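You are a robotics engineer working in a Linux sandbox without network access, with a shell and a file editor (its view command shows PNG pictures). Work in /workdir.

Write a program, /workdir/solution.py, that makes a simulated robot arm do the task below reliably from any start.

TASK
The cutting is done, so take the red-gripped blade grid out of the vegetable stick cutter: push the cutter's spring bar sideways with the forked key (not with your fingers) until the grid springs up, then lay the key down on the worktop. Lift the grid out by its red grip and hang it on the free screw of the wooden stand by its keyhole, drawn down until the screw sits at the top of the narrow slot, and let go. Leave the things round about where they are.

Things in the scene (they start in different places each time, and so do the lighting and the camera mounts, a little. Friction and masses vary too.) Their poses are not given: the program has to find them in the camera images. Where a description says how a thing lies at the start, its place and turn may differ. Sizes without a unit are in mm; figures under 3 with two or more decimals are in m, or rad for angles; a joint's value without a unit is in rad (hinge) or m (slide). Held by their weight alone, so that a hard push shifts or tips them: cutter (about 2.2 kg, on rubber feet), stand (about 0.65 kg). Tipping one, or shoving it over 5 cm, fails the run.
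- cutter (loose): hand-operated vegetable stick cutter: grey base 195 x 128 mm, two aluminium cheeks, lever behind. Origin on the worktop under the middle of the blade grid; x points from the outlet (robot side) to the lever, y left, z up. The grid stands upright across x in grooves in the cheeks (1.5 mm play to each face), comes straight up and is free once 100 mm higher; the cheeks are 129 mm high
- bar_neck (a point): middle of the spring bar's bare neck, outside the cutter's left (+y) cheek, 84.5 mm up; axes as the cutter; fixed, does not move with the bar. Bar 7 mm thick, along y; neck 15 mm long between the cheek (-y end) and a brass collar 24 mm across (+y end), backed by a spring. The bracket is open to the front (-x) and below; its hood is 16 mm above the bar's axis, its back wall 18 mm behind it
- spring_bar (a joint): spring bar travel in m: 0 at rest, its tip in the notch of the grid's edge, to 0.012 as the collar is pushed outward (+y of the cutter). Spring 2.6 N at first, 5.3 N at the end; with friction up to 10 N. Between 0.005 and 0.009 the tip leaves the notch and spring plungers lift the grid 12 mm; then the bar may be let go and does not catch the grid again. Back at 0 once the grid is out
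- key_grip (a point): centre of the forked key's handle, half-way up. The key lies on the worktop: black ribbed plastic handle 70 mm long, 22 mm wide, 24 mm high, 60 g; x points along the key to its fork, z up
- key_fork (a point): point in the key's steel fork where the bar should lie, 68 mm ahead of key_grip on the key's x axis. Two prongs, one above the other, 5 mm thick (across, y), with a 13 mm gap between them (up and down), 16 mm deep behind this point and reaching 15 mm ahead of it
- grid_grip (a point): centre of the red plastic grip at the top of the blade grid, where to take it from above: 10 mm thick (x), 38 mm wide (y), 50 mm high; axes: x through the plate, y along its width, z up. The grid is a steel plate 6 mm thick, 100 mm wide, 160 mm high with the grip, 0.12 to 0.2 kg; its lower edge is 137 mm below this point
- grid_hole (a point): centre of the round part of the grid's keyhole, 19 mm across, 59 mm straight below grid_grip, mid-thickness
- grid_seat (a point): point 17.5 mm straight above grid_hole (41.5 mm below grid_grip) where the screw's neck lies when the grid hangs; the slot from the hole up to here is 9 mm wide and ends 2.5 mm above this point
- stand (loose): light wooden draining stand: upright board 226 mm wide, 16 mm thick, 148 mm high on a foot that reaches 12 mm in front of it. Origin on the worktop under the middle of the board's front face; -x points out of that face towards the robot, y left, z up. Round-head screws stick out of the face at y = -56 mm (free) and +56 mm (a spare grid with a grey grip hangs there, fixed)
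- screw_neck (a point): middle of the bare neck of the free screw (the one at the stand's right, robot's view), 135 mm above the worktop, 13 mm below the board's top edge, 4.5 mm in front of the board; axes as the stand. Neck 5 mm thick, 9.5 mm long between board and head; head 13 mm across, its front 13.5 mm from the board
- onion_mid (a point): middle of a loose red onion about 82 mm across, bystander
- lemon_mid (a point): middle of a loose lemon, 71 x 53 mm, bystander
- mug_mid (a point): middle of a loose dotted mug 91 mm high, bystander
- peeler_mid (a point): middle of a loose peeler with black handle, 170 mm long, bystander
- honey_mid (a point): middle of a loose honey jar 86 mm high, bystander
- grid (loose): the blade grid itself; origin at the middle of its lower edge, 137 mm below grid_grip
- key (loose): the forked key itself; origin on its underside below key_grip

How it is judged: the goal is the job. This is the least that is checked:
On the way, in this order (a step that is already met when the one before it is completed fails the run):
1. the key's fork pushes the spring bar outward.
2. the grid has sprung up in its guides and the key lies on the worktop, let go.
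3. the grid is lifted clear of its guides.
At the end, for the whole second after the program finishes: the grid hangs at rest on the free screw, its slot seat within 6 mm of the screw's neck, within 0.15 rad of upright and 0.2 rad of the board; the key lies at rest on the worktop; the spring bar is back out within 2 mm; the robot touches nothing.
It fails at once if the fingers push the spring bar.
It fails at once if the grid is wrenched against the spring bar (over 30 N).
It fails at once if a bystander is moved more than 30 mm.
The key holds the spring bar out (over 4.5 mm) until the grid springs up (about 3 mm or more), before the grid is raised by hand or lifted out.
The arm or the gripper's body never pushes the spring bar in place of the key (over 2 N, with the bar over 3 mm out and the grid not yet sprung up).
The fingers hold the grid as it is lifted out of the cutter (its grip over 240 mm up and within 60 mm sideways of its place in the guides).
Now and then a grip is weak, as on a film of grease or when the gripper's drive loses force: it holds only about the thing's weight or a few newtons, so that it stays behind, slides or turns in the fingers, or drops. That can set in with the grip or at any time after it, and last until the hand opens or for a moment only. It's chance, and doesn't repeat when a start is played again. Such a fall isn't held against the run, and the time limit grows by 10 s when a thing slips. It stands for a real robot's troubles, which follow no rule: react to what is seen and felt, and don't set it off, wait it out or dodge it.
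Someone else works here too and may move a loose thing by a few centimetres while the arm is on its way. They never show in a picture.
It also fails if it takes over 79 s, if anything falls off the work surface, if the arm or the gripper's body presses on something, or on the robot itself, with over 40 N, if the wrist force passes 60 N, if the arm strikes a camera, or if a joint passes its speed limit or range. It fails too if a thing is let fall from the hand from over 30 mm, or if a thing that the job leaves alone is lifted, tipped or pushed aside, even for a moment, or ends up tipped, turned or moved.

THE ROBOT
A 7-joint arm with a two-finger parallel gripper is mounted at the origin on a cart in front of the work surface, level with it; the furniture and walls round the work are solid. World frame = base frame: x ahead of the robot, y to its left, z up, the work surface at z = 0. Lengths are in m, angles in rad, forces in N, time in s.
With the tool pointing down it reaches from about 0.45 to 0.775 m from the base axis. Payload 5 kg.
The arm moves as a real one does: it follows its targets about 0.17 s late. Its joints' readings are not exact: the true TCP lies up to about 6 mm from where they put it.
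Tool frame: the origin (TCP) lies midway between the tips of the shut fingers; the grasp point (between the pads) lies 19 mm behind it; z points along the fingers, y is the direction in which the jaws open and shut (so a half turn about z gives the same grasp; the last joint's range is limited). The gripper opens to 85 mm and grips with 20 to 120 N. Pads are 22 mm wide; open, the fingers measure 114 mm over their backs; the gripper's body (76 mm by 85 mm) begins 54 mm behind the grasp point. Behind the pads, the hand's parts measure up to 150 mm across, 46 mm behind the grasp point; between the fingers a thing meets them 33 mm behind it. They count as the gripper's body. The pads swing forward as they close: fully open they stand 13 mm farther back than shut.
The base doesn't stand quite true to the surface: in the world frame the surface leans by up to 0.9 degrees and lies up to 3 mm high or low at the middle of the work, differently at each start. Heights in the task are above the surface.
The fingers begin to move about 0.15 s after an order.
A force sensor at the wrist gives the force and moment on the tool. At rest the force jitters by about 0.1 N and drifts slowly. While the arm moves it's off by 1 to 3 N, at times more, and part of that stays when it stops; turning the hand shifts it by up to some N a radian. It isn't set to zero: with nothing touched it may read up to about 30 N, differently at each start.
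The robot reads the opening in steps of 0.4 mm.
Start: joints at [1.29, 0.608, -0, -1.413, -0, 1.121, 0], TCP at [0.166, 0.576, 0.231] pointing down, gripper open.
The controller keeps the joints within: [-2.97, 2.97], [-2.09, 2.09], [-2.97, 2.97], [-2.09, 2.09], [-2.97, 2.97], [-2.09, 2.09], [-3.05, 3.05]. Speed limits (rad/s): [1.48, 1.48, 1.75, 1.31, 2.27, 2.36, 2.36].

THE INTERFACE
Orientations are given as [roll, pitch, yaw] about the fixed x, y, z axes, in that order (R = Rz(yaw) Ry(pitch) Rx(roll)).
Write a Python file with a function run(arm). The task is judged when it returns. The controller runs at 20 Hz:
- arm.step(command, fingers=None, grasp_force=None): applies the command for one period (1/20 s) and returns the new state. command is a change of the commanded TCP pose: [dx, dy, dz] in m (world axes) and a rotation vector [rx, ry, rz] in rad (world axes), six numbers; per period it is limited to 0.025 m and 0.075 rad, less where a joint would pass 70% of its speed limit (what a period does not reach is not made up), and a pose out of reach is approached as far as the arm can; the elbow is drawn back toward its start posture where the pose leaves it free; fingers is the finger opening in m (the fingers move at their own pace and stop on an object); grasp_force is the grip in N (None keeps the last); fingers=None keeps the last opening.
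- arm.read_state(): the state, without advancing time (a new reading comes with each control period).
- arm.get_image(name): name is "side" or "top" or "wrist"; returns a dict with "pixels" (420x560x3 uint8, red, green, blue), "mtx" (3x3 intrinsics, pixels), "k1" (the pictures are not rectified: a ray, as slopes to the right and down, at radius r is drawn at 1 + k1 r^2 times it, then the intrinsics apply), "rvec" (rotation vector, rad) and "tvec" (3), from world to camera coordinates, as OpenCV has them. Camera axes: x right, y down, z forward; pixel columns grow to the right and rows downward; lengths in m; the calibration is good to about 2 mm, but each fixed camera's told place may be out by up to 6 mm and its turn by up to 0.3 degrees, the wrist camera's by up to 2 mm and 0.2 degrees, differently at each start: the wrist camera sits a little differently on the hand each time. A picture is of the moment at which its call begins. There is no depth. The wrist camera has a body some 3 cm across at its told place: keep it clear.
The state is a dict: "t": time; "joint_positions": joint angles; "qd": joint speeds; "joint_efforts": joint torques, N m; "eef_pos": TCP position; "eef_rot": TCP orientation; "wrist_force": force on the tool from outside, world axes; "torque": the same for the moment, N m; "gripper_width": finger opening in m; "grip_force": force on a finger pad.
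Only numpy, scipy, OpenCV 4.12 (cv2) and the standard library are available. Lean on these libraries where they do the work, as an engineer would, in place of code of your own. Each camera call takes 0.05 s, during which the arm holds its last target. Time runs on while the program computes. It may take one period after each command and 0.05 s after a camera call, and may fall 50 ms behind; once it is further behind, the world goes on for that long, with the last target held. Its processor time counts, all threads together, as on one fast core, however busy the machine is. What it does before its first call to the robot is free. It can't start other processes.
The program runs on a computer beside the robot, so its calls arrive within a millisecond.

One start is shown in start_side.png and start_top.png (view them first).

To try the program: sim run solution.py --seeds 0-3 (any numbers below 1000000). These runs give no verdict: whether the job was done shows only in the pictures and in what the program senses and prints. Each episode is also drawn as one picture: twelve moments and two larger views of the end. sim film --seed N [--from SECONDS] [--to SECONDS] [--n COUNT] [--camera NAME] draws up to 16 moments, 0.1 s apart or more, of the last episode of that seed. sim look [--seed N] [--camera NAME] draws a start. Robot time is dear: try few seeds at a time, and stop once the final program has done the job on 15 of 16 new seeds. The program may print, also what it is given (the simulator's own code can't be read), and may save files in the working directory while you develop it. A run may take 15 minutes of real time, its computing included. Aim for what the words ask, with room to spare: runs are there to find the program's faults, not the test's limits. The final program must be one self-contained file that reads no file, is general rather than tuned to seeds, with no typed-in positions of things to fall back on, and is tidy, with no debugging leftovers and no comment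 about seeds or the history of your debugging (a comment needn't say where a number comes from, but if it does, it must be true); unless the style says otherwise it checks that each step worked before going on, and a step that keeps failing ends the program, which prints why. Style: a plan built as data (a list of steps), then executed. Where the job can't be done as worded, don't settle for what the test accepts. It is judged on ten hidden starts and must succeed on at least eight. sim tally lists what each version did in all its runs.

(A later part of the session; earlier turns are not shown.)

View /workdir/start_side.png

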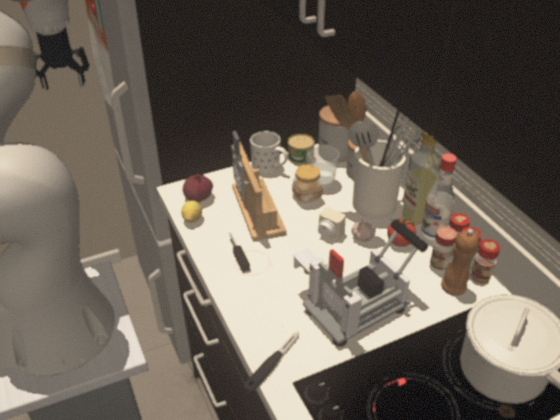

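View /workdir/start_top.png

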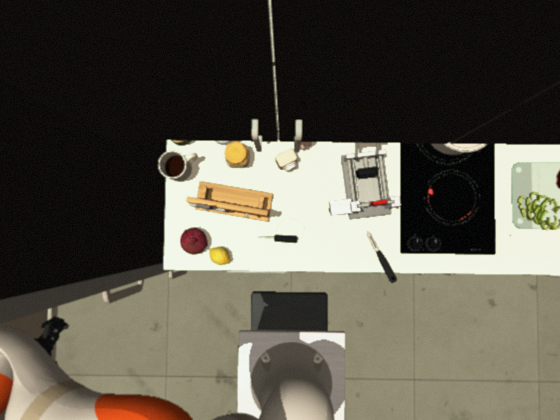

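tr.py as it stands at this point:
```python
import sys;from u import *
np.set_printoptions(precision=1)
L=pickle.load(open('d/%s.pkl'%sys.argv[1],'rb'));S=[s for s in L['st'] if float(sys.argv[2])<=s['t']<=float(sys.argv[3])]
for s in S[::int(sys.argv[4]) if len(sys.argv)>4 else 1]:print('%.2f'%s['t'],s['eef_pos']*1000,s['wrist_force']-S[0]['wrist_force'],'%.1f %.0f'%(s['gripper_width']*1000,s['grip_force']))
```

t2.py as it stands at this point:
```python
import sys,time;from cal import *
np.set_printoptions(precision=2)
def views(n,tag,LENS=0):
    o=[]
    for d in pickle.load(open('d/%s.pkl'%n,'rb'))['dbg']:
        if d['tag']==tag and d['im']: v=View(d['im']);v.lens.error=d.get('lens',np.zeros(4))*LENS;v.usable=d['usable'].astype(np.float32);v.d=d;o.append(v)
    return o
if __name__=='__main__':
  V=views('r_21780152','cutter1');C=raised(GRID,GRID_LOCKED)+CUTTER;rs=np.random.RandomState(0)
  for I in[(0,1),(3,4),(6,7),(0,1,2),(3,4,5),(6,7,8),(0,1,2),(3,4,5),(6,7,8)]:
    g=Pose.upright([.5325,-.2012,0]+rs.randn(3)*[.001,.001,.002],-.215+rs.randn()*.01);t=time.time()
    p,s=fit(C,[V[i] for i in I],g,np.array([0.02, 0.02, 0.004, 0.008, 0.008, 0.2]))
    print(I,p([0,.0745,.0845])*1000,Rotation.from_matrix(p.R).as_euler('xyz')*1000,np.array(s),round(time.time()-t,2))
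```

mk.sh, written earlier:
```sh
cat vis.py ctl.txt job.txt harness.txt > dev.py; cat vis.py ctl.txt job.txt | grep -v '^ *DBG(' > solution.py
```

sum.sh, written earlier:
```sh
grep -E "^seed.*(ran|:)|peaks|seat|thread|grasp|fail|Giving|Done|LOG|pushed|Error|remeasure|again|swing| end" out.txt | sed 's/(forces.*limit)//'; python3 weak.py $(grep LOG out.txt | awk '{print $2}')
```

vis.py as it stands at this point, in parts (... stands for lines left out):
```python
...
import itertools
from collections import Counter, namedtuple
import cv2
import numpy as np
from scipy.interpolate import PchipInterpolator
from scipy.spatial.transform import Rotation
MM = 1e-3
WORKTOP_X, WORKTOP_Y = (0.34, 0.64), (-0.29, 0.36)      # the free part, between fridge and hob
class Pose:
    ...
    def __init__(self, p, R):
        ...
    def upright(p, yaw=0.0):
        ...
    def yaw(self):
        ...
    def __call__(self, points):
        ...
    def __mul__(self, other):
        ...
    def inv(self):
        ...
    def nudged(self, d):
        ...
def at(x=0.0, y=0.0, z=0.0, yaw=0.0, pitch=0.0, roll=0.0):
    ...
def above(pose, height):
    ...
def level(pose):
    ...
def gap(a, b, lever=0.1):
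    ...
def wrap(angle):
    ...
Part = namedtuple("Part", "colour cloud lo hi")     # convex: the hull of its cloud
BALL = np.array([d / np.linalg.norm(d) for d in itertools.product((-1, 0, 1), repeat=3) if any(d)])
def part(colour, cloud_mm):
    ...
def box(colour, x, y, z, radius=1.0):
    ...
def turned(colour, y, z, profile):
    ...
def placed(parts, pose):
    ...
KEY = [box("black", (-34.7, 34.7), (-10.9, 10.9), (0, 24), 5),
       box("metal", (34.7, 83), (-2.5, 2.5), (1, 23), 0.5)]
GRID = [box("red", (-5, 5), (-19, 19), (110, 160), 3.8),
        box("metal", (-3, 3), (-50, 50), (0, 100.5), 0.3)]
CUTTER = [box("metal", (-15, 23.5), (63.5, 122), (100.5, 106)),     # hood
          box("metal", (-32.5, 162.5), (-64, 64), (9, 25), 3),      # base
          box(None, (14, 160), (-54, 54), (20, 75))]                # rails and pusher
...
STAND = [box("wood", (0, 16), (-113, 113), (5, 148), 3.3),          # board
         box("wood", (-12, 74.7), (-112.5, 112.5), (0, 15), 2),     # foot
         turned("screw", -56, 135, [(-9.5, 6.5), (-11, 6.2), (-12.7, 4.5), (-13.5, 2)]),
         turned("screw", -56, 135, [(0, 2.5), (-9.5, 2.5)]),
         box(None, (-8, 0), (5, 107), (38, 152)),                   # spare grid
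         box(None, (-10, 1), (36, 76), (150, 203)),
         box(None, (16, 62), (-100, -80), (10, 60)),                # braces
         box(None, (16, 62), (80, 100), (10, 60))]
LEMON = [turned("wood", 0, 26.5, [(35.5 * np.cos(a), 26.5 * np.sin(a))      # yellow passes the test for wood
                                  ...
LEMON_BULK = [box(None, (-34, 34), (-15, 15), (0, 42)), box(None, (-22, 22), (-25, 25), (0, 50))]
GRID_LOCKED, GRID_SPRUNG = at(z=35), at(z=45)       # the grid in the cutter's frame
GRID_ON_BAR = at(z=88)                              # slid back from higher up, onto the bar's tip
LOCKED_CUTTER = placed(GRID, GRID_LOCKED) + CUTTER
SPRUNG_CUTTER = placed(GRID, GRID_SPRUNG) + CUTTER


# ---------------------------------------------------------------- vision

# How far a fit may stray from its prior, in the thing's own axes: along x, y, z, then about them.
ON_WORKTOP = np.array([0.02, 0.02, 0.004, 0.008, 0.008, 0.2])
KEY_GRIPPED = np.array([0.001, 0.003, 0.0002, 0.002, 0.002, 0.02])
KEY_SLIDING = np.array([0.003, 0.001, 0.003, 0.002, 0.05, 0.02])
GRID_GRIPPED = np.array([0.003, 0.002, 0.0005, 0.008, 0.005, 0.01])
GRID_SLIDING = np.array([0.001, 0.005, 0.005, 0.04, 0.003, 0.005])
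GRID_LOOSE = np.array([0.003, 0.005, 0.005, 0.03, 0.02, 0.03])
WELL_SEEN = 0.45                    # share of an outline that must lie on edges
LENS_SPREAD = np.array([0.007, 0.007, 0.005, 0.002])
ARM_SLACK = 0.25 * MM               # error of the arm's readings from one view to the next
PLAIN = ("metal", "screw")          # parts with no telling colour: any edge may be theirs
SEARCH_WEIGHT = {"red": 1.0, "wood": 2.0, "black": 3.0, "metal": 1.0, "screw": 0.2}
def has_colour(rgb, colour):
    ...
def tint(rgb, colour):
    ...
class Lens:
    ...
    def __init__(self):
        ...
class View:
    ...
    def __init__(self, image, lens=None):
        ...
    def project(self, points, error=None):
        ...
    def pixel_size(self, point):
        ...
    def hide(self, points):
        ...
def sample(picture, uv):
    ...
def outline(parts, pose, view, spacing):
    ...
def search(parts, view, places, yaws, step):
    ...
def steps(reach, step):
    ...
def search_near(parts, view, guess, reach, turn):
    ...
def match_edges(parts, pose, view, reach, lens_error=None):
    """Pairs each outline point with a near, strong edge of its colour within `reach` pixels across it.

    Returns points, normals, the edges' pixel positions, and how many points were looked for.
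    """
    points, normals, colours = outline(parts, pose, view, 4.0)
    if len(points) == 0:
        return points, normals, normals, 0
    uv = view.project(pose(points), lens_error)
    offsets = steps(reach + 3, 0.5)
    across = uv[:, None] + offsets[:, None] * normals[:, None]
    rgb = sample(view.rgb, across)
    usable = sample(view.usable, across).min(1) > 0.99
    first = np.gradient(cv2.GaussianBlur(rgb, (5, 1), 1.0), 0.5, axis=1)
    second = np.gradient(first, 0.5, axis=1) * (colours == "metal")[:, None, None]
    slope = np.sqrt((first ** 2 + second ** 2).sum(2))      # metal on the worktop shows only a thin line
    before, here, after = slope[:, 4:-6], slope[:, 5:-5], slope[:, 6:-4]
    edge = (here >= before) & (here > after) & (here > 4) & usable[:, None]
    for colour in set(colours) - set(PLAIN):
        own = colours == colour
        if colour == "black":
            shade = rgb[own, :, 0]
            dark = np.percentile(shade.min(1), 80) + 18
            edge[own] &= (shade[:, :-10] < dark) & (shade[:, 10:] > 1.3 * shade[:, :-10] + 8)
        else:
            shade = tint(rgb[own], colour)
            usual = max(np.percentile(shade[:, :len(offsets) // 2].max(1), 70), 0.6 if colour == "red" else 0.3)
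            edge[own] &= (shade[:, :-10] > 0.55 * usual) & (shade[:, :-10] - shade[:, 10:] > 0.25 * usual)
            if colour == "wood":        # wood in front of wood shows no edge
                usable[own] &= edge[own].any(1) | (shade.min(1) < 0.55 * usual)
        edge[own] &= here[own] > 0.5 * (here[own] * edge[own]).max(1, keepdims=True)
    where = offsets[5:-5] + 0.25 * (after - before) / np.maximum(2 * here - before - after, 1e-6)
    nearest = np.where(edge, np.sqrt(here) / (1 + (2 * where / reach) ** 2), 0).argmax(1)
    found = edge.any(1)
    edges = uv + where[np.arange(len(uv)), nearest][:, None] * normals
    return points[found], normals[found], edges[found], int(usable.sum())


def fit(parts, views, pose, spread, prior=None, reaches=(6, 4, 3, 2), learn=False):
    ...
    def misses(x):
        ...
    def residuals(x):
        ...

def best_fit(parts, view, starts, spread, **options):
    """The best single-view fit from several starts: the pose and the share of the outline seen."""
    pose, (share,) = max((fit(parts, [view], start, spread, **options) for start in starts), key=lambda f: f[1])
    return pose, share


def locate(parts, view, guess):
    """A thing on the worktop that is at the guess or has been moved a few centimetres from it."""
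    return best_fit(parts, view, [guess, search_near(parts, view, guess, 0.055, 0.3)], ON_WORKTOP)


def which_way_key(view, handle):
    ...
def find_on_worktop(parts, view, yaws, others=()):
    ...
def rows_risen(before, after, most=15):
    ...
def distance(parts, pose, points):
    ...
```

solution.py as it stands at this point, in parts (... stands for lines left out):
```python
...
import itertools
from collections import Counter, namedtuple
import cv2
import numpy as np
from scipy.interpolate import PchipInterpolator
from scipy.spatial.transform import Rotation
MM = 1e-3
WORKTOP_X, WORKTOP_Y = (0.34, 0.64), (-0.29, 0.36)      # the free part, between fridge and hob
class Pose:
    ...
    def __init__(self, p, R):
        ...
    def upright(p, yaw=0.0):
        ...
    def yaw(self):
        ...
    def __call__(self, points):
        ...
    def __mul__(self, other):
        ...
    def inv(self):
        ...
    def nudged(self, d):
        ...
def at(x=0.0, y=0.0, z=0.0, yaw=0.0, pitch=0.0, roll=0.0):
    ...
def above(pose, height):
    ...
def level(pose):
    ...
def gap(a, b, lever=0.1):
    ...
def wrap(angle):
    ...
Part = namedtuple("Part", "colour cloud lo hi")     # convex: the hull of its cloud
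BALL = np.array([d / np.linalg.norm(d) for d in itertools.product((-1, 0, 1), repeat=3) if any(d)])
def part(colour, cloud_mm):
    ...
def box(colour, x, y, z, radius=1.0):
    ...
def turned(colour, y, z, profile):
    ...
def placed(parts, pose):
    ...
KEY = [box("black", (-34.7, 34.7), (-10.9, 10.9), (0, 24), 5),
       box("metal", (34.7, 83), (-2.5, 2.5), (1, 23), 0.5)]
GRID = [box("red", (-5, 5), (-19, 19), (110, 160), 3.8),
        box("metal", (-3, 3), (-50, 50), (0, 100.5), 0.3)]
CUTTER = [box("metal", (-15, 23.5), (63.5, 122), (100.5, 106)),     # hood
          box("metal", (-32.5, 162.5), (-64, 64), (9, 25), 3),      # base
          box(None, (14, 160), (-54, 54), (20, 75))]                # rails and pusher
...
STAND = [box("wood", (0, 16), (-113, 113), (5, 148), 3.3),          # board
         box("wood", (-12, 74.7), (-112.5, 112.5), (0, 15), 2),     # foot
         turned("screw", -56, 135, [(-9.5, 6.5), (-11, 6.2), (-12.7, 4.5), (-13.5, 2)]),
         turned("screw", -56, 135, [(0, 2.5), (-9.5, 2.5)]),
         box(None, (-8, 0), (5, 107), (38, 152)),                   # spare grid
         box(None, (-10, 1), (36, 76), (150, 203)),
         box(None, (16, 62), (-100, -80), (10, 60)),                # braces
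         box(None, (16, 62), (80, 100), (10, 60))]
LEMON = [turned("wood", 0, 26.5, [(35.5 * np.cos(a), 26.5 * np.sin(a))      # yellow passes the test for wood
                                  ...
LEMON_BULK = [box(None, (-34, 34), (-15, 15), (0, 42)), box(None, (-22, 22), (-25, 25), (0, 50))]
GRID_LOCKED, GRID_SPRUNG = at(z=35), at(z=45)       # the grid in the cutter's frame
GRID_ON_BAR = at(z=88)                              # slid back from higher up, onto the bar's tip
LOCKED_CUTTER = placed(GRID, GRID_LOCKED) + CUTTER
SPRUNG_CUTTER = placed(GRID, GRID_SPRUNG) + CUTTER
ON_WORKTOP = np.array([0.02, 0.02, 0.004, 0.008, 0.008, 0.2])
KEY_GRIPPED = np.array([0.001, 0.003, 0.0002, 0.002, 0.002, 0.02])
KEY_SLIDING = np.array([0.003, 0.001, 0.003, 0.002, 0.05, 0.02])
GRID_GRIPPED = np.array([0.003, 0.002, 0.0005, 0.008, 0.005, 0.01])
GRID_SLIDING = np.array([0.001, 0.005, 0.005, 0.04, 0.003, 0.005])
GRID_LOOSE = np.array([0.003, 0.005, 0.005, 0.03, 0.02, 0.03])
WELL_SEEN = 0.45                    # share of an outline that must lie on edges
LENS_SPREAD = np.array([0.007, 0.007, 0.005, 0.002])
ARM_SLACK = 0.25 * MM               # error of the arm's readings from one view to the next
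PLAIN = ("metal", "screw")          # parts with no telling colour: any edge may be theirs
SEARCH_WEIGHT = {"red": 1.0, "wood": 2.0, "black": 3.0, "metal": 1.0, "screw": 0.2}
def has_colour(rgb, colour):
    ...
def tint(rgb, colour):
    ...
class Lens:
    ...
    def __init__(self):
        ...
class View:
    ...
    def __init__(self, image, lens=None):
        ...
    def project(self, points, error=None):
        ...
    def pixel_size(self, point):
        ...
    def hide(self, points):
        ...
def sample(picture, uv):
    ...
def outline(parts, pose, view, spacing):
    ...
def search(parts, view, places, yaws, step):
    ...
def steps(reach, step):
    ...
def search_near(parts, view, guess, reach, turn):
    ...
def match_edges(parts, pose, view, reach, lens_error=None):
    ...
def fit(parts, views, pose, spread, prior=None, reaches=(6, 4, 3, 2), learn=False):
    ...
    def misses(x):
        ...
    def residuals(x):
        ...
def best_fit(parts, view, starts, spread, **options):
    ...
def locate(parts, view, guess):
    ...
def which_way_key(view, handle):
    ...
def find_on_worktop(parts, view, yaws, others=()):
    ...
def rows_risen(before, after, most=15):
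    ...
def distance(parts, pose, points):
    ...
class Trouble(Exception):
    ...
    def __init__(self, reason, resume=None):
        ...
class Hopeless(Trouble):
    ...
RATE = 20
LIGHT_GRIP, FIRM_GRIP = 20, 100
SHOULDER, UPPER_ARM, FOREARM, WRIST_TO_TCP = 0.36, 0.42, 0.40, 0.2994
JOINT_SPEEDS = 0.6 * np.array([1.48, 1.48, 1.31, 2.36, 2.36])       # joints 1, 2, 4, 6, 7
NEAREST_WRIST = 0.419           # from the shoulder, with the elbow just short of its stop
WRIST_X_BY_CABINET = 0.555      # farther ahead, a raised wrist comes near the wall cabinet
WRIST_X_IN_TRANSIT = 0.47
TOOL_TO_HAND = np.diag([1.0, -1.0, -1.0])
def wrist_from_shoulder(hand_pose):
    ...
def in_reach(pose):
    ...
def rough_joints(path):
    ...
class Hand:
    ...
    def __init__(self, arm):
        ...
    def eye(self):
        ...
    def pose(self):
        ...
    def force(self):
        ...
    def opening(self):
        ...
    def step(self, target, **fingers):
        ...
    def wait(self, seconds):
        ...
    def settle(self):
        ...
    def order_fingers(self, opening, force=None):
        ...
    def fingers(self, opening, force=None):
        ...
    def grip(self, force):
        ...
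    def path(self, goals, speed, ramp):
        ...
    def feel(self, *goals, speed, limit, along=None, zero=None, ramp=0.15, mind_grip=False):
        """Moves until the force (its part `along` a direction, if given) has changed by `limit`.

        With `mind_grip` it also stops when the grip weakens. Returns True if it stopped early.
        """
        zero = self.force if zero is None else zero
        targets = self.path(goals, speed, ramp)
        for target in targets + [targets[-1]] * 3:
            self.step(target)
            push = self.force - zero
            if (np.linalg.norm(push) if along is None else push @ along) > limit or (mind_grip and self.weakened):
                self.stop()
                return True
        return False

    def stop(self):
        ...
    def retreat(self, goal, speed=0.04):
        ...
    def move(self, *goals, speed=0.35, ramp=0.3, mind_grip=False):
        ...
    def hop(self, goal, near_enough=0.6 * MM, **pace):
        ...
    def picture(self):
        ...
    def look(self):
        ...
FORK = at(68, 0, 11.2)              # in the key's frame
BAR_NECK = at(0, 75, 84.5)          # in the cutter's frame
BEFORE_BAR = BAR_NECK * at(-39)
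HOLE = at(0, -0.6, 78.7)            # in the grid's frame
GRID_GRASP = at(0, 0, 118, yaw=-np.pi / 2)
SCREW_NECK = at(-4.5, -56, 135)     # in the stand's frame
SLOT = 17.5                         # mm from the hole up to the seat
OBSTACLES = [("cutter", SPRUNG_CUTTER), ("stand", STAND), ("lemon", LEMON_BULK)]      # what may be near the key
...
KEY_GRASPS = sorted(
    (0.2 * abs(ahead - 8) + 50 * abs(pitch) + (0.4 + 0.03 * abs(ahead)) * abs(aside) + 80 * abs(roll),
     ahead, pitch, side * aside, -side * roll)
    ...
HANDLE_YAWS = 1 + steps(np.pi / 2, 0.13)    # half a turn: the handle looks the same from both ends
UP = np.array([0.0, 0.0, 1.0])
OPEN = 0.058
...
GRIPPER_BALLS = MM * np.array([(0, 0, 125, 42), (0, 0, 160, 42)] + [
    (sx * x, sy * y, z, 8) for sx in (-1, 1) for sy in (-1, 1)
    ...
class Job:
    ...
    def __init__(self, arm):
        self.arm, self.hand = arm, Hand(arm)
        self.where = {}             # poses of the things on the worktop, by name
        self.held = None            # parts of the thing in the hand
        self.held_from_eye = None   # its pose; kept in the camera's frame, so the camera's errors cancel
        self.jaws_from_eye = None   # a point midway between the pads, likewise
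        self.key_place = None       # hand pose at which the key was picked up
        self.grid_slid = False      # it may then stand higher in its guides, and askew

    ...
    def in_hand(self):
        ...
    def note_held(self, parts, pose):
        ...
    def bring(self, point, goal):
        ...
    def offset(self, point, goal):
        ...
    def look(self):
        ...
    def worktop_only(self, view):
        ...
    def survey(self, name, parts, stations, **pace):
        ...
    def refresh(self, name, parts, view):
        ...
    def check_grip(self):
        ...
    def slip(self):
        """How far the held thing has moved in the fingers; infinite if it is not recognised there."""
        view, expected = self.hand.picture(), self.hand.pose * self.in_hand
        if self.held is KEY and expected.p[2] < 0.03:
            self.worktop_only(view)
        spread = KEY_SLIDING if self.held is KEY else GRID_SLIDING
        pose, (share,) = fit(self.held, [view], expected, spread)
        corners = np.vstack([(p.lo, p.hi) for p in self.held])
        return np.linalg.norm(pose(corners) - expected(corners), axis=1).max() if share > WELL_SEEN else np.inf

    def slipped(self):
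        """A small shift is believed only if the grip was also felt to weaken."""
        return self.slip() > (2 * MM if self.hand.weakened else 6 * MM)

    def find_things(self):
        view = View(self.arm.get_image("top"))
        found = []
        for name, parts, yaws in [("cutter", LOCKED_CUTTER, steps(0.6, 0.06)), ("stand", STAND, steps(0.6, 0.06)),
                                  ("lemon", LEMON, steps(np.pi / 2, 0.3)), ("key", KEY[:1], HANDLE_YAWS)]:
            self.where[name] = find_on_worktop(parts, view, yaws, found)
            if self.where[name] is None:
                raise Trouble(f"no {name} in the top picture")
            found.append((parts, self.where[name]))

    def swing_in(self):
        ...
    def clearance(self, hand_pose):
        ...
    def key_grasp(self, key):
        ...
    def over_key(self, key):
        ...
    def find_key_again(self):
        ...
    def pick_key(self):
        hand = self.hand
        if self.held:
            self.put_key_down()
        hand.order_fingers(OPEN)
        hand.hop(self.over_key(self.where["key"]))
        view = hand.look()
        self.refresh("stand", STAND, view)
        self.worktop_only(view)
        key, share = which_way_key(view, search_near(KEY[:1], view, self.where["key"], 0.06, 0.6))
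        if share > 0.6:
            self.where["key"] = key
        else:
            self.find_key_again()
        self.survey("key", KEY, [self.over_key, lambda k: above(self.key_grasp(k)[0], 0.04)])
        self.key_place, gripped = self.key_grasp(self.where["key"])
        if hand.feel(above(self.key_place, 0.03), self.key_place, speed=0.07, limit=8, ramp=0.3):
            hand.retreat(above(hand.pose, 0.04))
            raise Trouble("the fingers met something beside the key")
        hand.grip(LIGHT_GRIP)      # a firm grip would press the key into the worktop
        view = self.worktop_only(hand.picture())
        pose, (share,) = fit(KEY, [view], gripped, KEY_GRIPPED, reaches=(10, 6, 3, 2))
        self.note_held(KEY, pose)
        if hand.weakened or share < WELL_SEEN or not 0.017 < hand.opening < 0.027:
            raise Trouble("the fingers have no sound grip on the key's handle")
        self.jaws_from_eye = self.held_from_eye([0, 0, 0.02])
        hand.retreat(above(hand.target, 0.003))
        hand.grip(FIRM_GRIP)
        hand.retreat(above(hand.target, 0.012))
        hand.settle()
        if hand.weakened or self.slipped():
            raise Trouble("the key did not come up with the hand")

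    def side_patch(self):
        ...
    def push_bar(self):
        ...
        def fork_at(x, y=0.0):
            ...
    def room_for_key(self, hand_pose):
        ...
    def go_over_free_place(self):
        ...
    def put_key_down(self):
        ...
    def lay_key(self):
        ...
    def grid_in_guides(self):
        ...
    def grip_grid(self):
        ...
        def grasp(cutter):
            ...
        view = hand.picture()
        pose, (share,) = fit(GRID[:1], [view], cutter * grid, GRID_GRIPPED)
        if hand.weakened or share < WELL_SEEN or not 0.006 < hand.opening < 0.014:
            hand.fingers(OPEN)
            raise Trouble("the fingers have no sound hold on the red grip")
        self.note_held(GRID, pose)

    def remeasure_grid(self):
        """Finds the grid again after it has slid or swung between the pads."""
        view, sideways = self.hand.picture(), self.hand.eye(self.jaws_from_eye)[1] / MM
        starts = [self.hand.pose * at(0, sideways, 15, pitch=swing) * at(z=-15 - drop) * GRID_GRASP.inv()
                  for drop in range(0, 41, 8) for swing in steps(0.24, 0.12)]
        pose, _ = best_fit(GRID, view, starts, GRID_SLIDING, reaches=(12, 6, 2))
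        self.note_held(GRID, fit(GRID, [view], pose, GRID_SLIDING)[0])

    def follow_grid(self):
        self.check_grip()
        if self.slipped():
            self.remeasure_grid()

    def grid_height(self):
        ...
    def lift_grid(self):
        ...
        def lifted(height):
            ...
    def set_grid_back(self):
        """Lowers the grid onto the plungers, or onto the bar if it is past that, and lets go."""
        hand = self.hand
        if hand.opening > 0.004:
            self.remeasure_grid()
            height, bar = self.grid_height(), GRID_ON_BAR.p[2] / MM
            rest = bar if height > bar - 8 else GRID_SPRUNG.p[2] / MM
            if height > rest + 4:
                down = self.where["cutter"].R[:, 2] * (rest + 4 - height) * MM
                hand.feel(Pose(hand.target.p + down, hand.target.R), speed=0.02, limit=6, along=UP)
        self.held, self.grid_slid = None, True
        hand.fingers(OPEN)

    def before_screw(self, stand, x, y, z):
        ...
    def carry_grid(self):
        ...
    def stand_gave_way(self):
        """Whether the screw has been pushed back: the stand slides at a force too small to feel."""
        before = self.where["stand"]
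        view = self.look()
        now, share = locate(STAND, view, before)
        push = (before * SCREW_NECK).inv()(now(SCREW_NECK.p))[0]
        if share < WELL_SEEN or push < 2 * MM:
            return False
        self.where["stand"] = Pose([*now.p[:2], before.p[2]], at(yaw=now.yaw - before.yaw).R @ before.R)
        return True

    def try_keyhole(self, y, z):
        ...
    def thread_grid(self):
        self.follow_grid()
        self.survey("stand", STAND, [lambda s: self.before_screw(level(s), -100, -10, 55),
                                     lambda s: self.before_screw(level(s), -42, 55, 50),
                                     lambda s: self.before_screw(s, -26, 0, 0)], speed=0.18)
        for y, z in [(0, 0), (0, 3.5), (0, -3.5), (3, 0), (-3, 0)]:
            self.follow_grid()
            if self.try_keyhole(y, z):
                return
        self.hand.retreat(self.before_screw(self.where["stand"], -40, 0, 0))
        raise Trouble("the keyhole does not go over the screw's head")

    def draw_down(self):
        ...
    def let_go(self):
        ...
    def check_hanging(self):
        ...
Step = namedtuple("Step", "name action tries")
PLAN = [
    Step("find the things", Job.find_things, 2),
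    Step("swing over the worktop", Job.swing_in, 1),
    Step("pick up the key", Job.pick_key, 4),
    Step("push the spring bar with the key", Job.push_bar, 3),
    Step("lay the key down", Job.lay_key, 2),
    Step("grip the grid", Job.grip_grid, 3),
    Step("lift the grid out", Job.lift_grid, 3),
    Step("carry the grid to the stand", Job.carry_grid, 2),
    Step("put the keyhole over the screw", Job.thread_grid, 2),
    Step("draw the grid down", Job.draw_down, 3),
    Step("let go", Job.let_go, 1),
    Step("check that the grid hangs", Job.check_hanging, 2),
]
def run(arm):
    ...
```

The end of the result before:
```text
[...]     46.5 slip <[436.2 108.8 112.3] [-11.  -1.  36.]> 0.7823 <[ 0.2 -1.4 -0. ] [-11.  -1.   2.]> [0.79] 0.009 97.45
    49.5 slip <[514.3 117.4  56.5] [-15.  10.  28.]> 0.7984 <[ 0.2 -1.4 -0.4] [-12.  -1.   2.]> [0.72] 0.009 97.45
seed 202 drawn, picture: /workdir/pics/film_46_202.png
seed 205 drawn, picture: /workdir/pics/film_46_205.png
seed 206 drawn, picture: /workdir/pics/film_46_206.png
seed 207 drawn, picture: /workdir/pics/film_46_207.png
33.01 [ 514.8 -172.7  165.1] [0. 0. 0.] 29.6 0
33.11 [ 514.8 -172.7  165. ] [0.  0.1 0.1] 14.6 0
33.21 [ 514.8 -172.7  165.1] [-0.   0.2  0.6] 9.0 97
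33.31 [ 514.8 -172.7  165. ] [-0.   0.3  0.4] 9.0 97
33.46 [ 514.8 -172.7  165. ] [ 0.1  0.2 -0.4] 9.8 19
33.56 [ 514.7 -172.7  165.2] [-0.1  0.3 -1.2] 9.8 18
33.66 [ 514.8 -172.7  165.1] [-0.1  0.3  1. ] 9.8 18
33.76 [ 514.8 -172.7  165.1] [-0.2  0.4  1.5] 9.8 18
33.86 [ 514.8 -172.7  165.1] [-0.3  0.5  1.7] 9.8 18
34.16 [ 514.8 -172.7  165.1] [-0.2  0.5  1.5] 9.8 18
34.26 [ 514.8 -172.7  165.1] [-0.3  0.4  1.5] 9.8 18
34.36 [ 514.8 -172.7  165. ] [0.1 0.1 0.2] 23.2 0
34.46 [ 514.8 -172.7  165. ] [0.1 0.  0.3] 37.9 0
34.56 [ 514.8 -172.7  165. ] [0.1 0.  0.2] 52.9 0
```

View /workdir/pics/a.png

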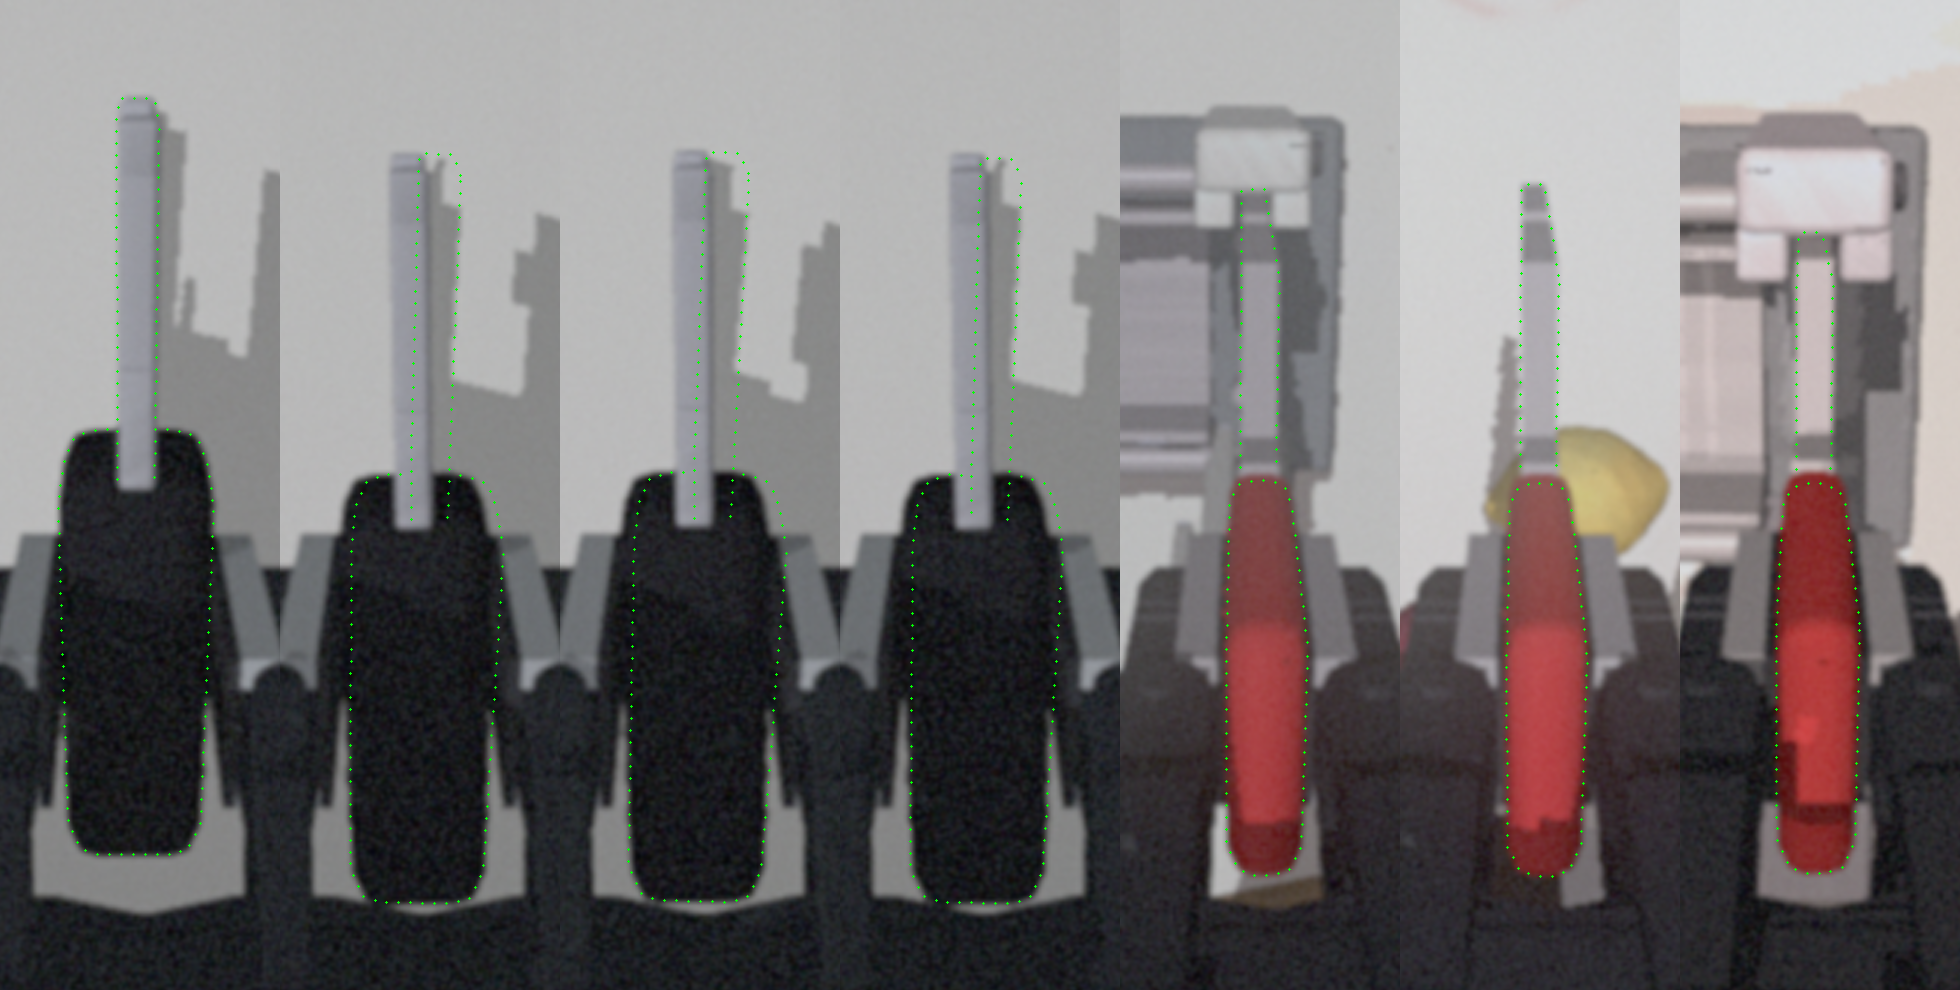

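```bash
cd /workdir; python3 tr.py r_22061944 10.3 12.2 2; python3 - <<'E'
def rep(s,a,b):
    assert a in s,a
    return s.replace(a,b)
s=open('vis.py').read()
a=s.index("        else:\n            shade = tint(rgb[own]");b=s.index("        edge[own] &= here[own] > 0.5")
s=s[:a]+'''        elif colour == "red":
            shade = tint(rgb[own], colour)
            edge[own] &= (shade[:, :-10] > 0.3) & (shade[:, 10:] < 0.7 * shade[:, :-10])
            edge[own] &= shade[:, 10:] < 0.5 * (shade.min(1) + shade.max(1))[:, None]
        else:
            shade = tint(rgb[own], colour)
            usual = max(np.percentile(shade[:, :len(offsets) // 2].max(1), 70), 0.3)
            edge[own] &= (shade[:, :-10] > 0.55 * usual) & (shade[:, :-10] - shade[:, 10:] > 0.25 * usual)
            usable[own] &= edge[own].any(1) | (shade.min(1) < 0.55 * usual)     # wood before wood shows no edge
'''+s[b:]
s=rep(s,"def locate(",'''def ends_seen(parts, pose, view):
    """How many outline points lie on edges at the ends of a held thing: only these tell a slip."""
    points, normals, edges, _ = match_edges(parts, pose, view, 2)
    miss = np.linalg.norm(view.project(pose(points)) - edges, axis=1)
    return int(((miss < 1.3) & (np.abs(normals[:, 1]) > 0.4)).sum())


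def locate(''')
s=rep(s,"KEY_GRIPPED = np.array([0.001, 0.003, 0.0002, 0.002, 0.002, 0.02])","KEY_GRIPPED = np.array([0.001, 0.001, 0.0002, 0.002, 0.002, 0.006])")
open('vis.py','w').write(s)
s=open('job.txt').read()
s=rep(s,"pose, (share,) = fit(KEY, [view], gripped, KEY_GRIPPED, reaches=(10, 6, 3, 2))","starts = [gripped * at(y=y, yaw=turn) for y in steps(3, 1) for turn in steps(0.02, 0.02)]\n        pose, share = best_fit(KEY, view, starts, KEY_GRIPPED, reaches=(3, 2))")
s=rep(s,'''        hand.retreat(above(hand.target, 0.003))
        hand.grip(FIRM_GRIP)
        hand.retreat(above(hand.target, 0.012))
        hand.settle()
''','''        hand.retreat(above(hand.target, 0.005))
        hand.grip(FIRM_GRIP)
''')
a=s.index("        corners = np.vstack([(p.lo");b=s.index("    def find_things")
s=s[:a]+'''        DBG('slip', view, self.held, pose, share, expected.inv() * pose, ends_seen(self.held, expected, view), ends_seen(self.held, pose, view), self.hand.opening, self.hand.state['grip_force'])
        if share < 0.7 * WELL_SEEN:             # the pads hide part of the outline
            return np.inf
        if ends_seen(self.held, expected, view) > max(0.7 * ends_seen(self.held, pose, view), 4):
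            return 0.0
        corners = np.vstack([(p.lo, p.hi) for p in self.held])
        moved = np.linalg.norm(pose(corners) - expected(corners), axis=1).max()
        return moved if ends_seen(self.held, pose, view) > 4 else np.inf

    def slipped(self):
        """A small shift is believed only if the grip was also felt to weaken."""
        return self.slip() > (1 * MM if self.hand.weakened else 7 * MM)

'''+s[b:]
a=s.index("    def remeasure_grid");b=s.index("    def follow_grid")
s=s[:a]+'''    def remeasure_grid(self, swing):
        """Finds the grid again after it has slid between the pads, or swung by up to `swing`."""
        view, sideways = self.hand.picture(), self.hand.eye(self.jaws_from_eye)[1] / MM
        spread = GRID_SLIDING * [1, 1, 1, 1 if swing else 0.1, 1, 1]
        starts = [self.hand.pose * self.in_hand] + [
            self.hand.pose * at(0, sideways, 15, pitch=turn) * at(z=-15 - drop) * GRID_GRASP.inv()
            for drop in range(0, 41, 5) for turn in steps(swing, 0.08)]
        fits = [fit(GRID, [view], start, spread, reaches=(8, 4, 2)) for start in starts]
        pose, _ = max(fits, key=lambda f: ends_seen(GRID, f[0], view) + 10 * f[1][0])
        self.note_held(GRID, pose)
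        DBG('remeasure', view, GRID, pose, _, self.in_hand * HOLE)

'''+s[b:]
s=rep(s,"            self.remeasure_grid()\n\n    def grid_height","            self.remeasure_grid(swing=0.24)\n\n    def grid_height")
s=rep(s,"self.remeasure_grid()","self.remeasure_grid(swing=0)")
s=rep(s,"        self.grid_slid = False ","        self.stand_pushed = 0.0     # by missed tries at the screw, in all\n        self.grid_slid = False ")
s=rep(s,'''            return False
        self.where["stand"] = Pose(''','''            return False
        self.stand_pushed += push
        self.where["stand"] = Pose(''')
s=rep(s,'''            if self.try_keyhole(y, z):
                return
''','''            if self.try_keyhole(y, z):
                return
            if self.stand_pushed > 0.025:
                raise Hopeless("the keyhole misses the screw, and more tries would shove the stand too far")
''')
open('job.txt','w').write(s)
E
sh mk.sh; cat > t7.py <<'E'
from t2 import *
import solution as S,os
np.set_printoptions(precision=1)
class H: pass
def job(v):
    j=S.Job.__new__(S.Job);h=j.hand=H();st=v.d['st'];h.pose=Pose(st['eef_pos'],Rotation.from_euler('xyz',st['eef_rot']).as_matrix()@S.TOOL_TO_HAND)
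    h.eye=(h.pose.inv()*v.camera).nudged(np.r_[0,0,0,v.lens.error[:3]]);h.picture=lambda:v;j.worktop_only=lambda v:v;return j
for r in sorted(os.listdir('d')):
    r=r[:-4]
    if r<'r_2189' or r[0]!='r':continue
    A=sorted(views(r,'keyheld',1)+views(r,'gridheld',1)+views(r,'slip',1),key=lambda v:v.d['st']['t']);o=[];last=None
    for v in A:
        j=job(v);t=v.d['tag']
        if t=='keyheld':
            g=Pose(*v.d['pose']);g=g*at(yaw=-(j.hand.pose.inv()*g).yaw)
            p,sh=best_fit(S.KEY,v,[g*at(y=y,yaw=a) for y in steps(3,1) for a in steps(.02,.02)],KEY_GRIPPED,reaches=(3,2));j.note_held(S.KEY,p);o.append('K%.2f/%d'%(sh,1000*(g.inv()*p).yaw))
        elif t=='gridheld':
            p,(sh,)=fit(GRID[:1],[v],Pose(*v.d['pose']),GRID_GRIPPED);j.note_held(S.GRID,p);o.append('G%.2f'%sh)
        else:
            j.held,j.held_from_eye=held;o.append('%.0f(%d)'%(j.slip()*1000,ends_seen(j.held,j.hand.pose*j.in_hand,v)))
            if j.held is S.GRID:last=j
        held=j.held,j.held_from_eye
    if last:
        a=last.in_hand*S.HOLE;last.jaws_from_eye=last.held_from_eye([0,0,.13]);last.remeasure_grid(.24);o.append(str((a.inv()*last.in_hand*S.HOLE).p*1000))
    print(r,*o)
E
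python3 t7.py
```

```text
10.34 [429.1  73.6   6.4] [0. 0. 0.] 21.4 22
10.49 [429.   73.6   6.4] [-0.1  0.  -2.8] 21.4 22
10.59 [429.   73.6   7.3] [-0.1 -0.  -2.8] 21.4 22
10.69 [429.   73.6   8.4] [-0.3 -0.4 -2.7] 21.4 22
10.79 [429.   73.6   9. ] [-0.1 -0.1 -2.6] 21.4 22
10.89 [429.   73.6   9.2] [-0.1 -0.4 -3.1] 21.4 22
10.99 [429.   73.6   9.3] [-0.1 -0.2 -3.1] 21.4 22
11.09 [429.   73.6   9.3] [-0.1 -0.3 -3.1] 21.4 22
11.19 [429.   73.6   9.3] [-0.2 -0.3 -3. ] 21.4 22
11.29 [429.   73.6   9.8] [ 0.2 -0.4 -3. ] 21.4 22
11.39 [429.   73.6  11.6] [ 0.  -0.2 -3.1] 21.4 22
11.49 [429.   73.6  14.4] [-0.2 -0.2 -2.9] 21.4 22
11.59 [429.   73.6  17.6] [-0.4 -0.4 -3. ] 21.4 22
11.69 [429.1  73.6  19.8] [-0.1 -0.3 -2.6] 21.4 22
11.79 [429.1  73.6  20.8] [-0.2 -0.2 -2.8] 21.4 22
11.89 [429.   73.6  21.2] [-0.  -0.2 -3. ] 21.4 22
11.99 [429.   73.6  21.3] [-0.1 -0.3 -2.8] 21.4 22
12.09 [429.   73.6  21.2] [-0.1 -0.3 -2.8] 21.4 22
12.19 [429.   73.6  20.9] [-0.2 -0.3 -2.7] 21.4 22
r_21899814 K0.75/-10 0(18) 0(18) 0(18) G0.81 0(17) 0(16) 0(16) [ 0.  -0.4 -0.1]
r_21901421 K0.82/0 0(25) 0(25) 0(24) G0.85 G0.93 0(17) 0(15) 0(15) [-0.3 -2.6 -2.2]
r_21901620 K0.25/-25 inf(2) K0.75/-32 0(26) 0(26) K0.79/-4 0(25) 0(24) 0(23) G0.89 0(17) 0(13) 0(15) [-0.2  2.3  2.3]
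r_21903684 K0.46/34 0(16) 0(16) 0(16) K0.63/51 0(21) 0(22) 0(19) G0.91 G0.84 0(17) 0(14) 0(15) [ 0.1 -0.3 -0.5]
r_21917531 K0.82/1 0(24) 0(22) 0(20) G0.88 0(17) 0(15) 0(14) 0(15) [-0.3 -0.4 -0.1]
r_21917605 K0.79/-4 0(23) 0(19) 0(20) G0.89 0(17) 0(16) 0(16) 0(17) [-0.1  2.6  2.2]
r_21918861 K0.77/-7 0(25) 0(25) 0(26) G0.85 0(17) 0(15) 0(15) 0(15) [-0.3  2.3  2.4]
r_21918868 K0.46/-31 0(17) 0(16) 6(16) G0.86 0(17) 0(15) 0(12) 0(15) [-0.2  2.1  2.5]
r_21923537 K0.74/32 0(25) 0(25) 0(24) G0.93 0(17) 0(15) 0(14) 0(15) [-0.2 -0.3 -0.4]
r_21924132 K0.23/20 inf(9) K0.78/9 0(26) 0(24) 0(24) G0.70 0(17) 0(15) 0(14) 0(15) [-0.1 -0.5 -0.2]
r_21939245 K0.70/27 0(19)
r_21941486 K0.68/31 0(16) K0.35/-13 inf(10) K0.35/2 0(15) K0.33/-16 inf(9) K0.29/1
r_21944360 K0.79/-1 3(4) K0.81/2 0(23) K0.81/-7 0(27) 0(28) 0(27) G0.89 0(17) 0(15) 0(14) 0(15) [-0.2  2.4  2. ]
r_21953405 K0.79/-7 0(21) 0(20) 0(21) G0.91 0(17) 0(13) 0(15) 0(15) [-0.3 -0.  -0.8]
r_21974070 K0.19/23 inf(7) inf(6) 7(3) G0.82 0(17) K0.71/47 0(24) 0(22) 0(22) K0.78/11 inf(4) [0.1 1.8 1.8]
r_21974728 K0.79/1 0(23) 0(23) 0(22) G0.89 0(17) K0.80/7 0(24) 0(24) 0(23) K0.81/7 0(25) [0.  2.2 3.2]
r_21990566 K0.20/-17 0(11) inf(6) inf(7) inf(7) 4(7) G0.84 G0.82 0(16) 0(16) 0(17) 0(17) 0(17) [-0.3  0.1 -0.2]
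r_21991021 K0.82/-4 0(23) 0(22) 0(22) 0(24) 0(23) G0.89 G0.88 0(15) 0(15) 0(15) 0(15) 0(15) [-0.2  1.1 -1.3]
r_22008052 K0.80/-31 0(26) K0.75/-22 0(27) 0(26) 0(27) 0(25) 0(25) G0.89 0(17) 0(15) 0(15) [-0.2 -0.5  0. ]
r_22061944 K0.73/4 K0.76/17 0(24) K0.81/12 0(26) K0.81/13
r_22064316 K0.81/-2 0(24) 0(24) 0(24) 0(24) 0(24) G0.88 0(16) 0(15) 0(16) [-0.5 -0.3 -0.1]
r_22065857 K0.77/-5 0(25) 0(19) 0(20) 0(24) 0(24) G0.72 0(17) 0(15) 0(15) 0(15) 0(15) [-0.2 -0.3 -0.4]
r_22066704 K0.77/4 0(25) 0(21) 0(22) 0(24) 0(24) G0.78 G0.81 0(17) 0(15) 0(15) [-0.2 -0.4 -0.4]
```

```bash
cd /workdir; sed -i 's/for y in steps(3, 1) for turn in steps(0.02, 0.02)/for y in steps(3, 1.5) for turn in steps(0.1, 0.025)/' job.txt; sed -i 's/0.002, 0.002, 0.006\])/0.002, 0.002, 0.01])/' vis.py; sed -i 's/for y in steps(3,1) for a in steps(.02,.02)/for y in steps(3,1.5) for a in steps(.1,.025)/' t7.py; sh mk.sh; python3 t7.py | grep -oE "K[^ ]+|inf|[1-9][0-9]*\(" | tr '\n' ' '; echo; sim run dev.py --seeds 205,206,35 > out.txt; sh sum.sh; grep keyheld out.txt
```

```text
K0.76/-9 K0.83/0 K0.41/-83 inf K0.77/-38 K0.79/-1 K0.67/62 2( 6( 5( K0.85/64 K0.81/2 K0.80/-4 K0.76/-4 K0.64/-66 K0.74/38 K0.32/115 5( K0.75/7 K0.73/33 K0.69/35 K0.35/-10 K0.35/4 K0.34/-6 inf K0.30/-7 K0.79/-3 3( K0.81/3 K0.81/-7 K0.79/0 K0.58/109 4( 4( 4( K0.78/53 K0.78/14 inf K0.80/-4 K0.80/8 K0.81/8 K0.58/108 4( 4( 4( 3( 4( K0.81/-5 K0.79/-29 K0.81/-20 K0.82/0 K0.81/18 K0.81/11 K0.83/13 K0.81/-3 K0.72/-3 K0.77/2 
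seed 205: ran (62.97 s, 3.62 s of it while the program computed)
  peaks : {'wrist_N': 14.98, 'joint_speed': 0.61}; upsets: ['key was moved 21 mm at 4.3 s']
    8.6 grasp <[16. 13.  5.] [0. 0. 0.]> 0.01248
    'pick up the key' failed, trying again: the key did not come up with the hand
    18.1 grasp <[16.  0.  5.] [0. 0. 0.]> 0.01504
    30.2 pushed 15.5 8 [-0.7  -4.93 -0.06]
    45.0 sprung? 0.8636 0.7585
    55.5 thread False -4.198
    55.7 gaveway <[511.5 113.7  -1.2] [-1. -0. 37.]> 0.9863 0.07699
    56.3 thread False -0.1956
    56.5 gaveway <[511.5 113.7  -1.1] [-2. -0. 37.]> 0.9865 0.03526
    59.0 seat True 16.9 [-0.26 -0.24  3.02]
    59.1 gaveway <[511.7 113.6  -1.7] [-0. -0. 38.]> 1 0.191
    61.6 end <[509.2  58.8  37. ] [-3. -1. 39.]> 0.9341 <[ 0.1  1.1 -0.9] [-4. -1.  1.]> <[-0.1 -0.1  0.9] [4. 1. 1.]>
    Done: the grid hangs on the stand and the key lies on the worktop.
    LOG r_22094240
seed 206: ran (51.53 s, 2.92 s of it while the program computed)
  peaks : {'wrist_N': 5.22, 'joint_speed': 0.59}; upsets: ['key was moved 22 mm at 4.4 s']
    8.4 grasp <[-10.  -0.   5.] [0. 0. 0.]> 0.01314
    20.0 pushed 15.5 8 [-0.68 -4.86 -0.56]
    33.4 sprung? 0.8245 0.7666
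    44.0 thread False -4.198
    44.2 gaveway <[505.2 223.3  -4.4] [ -8.  -2. 175.]> 0.9722 0.1349
    44.9 thread False -0.1706
    45.1 gaveway <[505.4 223.4  -4.8] [ -6.  -2. 176.]> 1 0.2406
    47.6 seat True 17.18 [-0.56 -0.34  3.38]
    47.7 gaveway <[505.4 223.2  -4.9] [ -5.  -2. 176.]> 0.9853 0.305
    50.2 end <[509.2 166.5  33.4] [-23.   7. 191.]> 0.8901 <[-0.7  0.5 -0.7] [-21.   8.  14.]> <[-0.  -0.1  0.2] [3. 1. 1.]>
    Done: the grid hangs on the stand and the key lies on the worktop.
    LOG r_22093067
seed 35: ran (57.22 s, 3.57 s of it while the program computed)
  peaks : {'wrist_N': 12.62, 'joint_speed': 0.59}; upsets: ['key was moved 22 mm at 2.9 s']
    6.6 grasp <[16.  13.8  6.7] [-160.    0.    0.]> 0.009267
    17.5 pushed 15.5 5 [ 0.97 -5.22 -0.02]
    30.9 sprung? 0.8418 0.7273
    32.5 remeasure <[ 507.9 -220.2   42.1] [ 13.  11. 198.]> [0.77] <[  1.   -1.8 -39. ] [  -0.    4. 1571.]>
    'lift the grid out' failed, trying again: the grip on the grid gave way
    35.5 guides <[ 508.3 -221.    41.8] [  6.  10. 193.]> [0.97 0.93] <[ 1.  -0.8 43.4] [10. 13.  3.]>
    39.0 sprung? 0.7814 0.7344
    49.7 thread False -4.187
    49.9 gaveway <[517.4 166.9  -1.5] [  -1.    0. -142.]> 1 -0.4678
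    50.5 thread False -0.1514
    50.7 gaveway <[517.5 166.9  -1.9] [  -3.    4. -142.]> 0.9851 0.1236
    53.2 seat True 17.05 [-0.86 -0.07  5.32]
    53.4 gaveway <[517.4 166.8  -1.7] [   0.   -1. -141.]> 0.971 -0.5394
    55.9 end <[505.6 110.4  37.6] [ -25.    3. -121.]> 0.9247 <[-0.9  0.2  0.2] [-24.  -9.  19.]> <[ 0.2 -0.1  0.1] [1. 8. 2.]>
    Done: the grid hangs on the stand and the key lies on the worktop.
    LOG r_22094085
seed 35 drawn, picture: /workdir/pics/film_49_35.png
seed 205 drawn, picture: /workdir/pics/film_49_205.png
seed 206 drawn, picture: /workdir/pics/film_49_206.png
r_22094085 13 [(31.9, 13.2), (32.0, 7.8), (32.0, 7.2), (32.1, 7.1), (32.1, 6.9), (32.2, 6.8), (32.2, 6.7), (32.3, 6.7), (32.4, 6.6), (32.4, 6.6), (32.5, 6.6), (32.5, 6.6), (32.6, 6.6)]
    10.4 keyheld <[431.2  65.1   0.6] [  -6.    2. 1948.]> 0.78 <[-16.8   0.1  -5.1] [  1.  -0. 137.]> 0.024 17.14
    20.0 keyheld <[426.3  65.1   0.6] [  -1.    1. 1840.]> 0.82 <[-16.2   2.2  -5. ] [ 1.  0. 18.]> 0.02138 23.31
    10.3 keyheld <[452.6 -61.3  -2.9] [  -1.   -0. 1125.]> 0.7546 <[10.3  0.4 -5.1] [-0.  0. -3.]> 0.02138 23.5
    8.4 keyheld <[448.3 -50.8   2.5] [-159.   15.  631.]> 0.6093 <[-15.8  -2.9  -5.2] [ 0.  0. 94.]> 0.02438 17.53
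```

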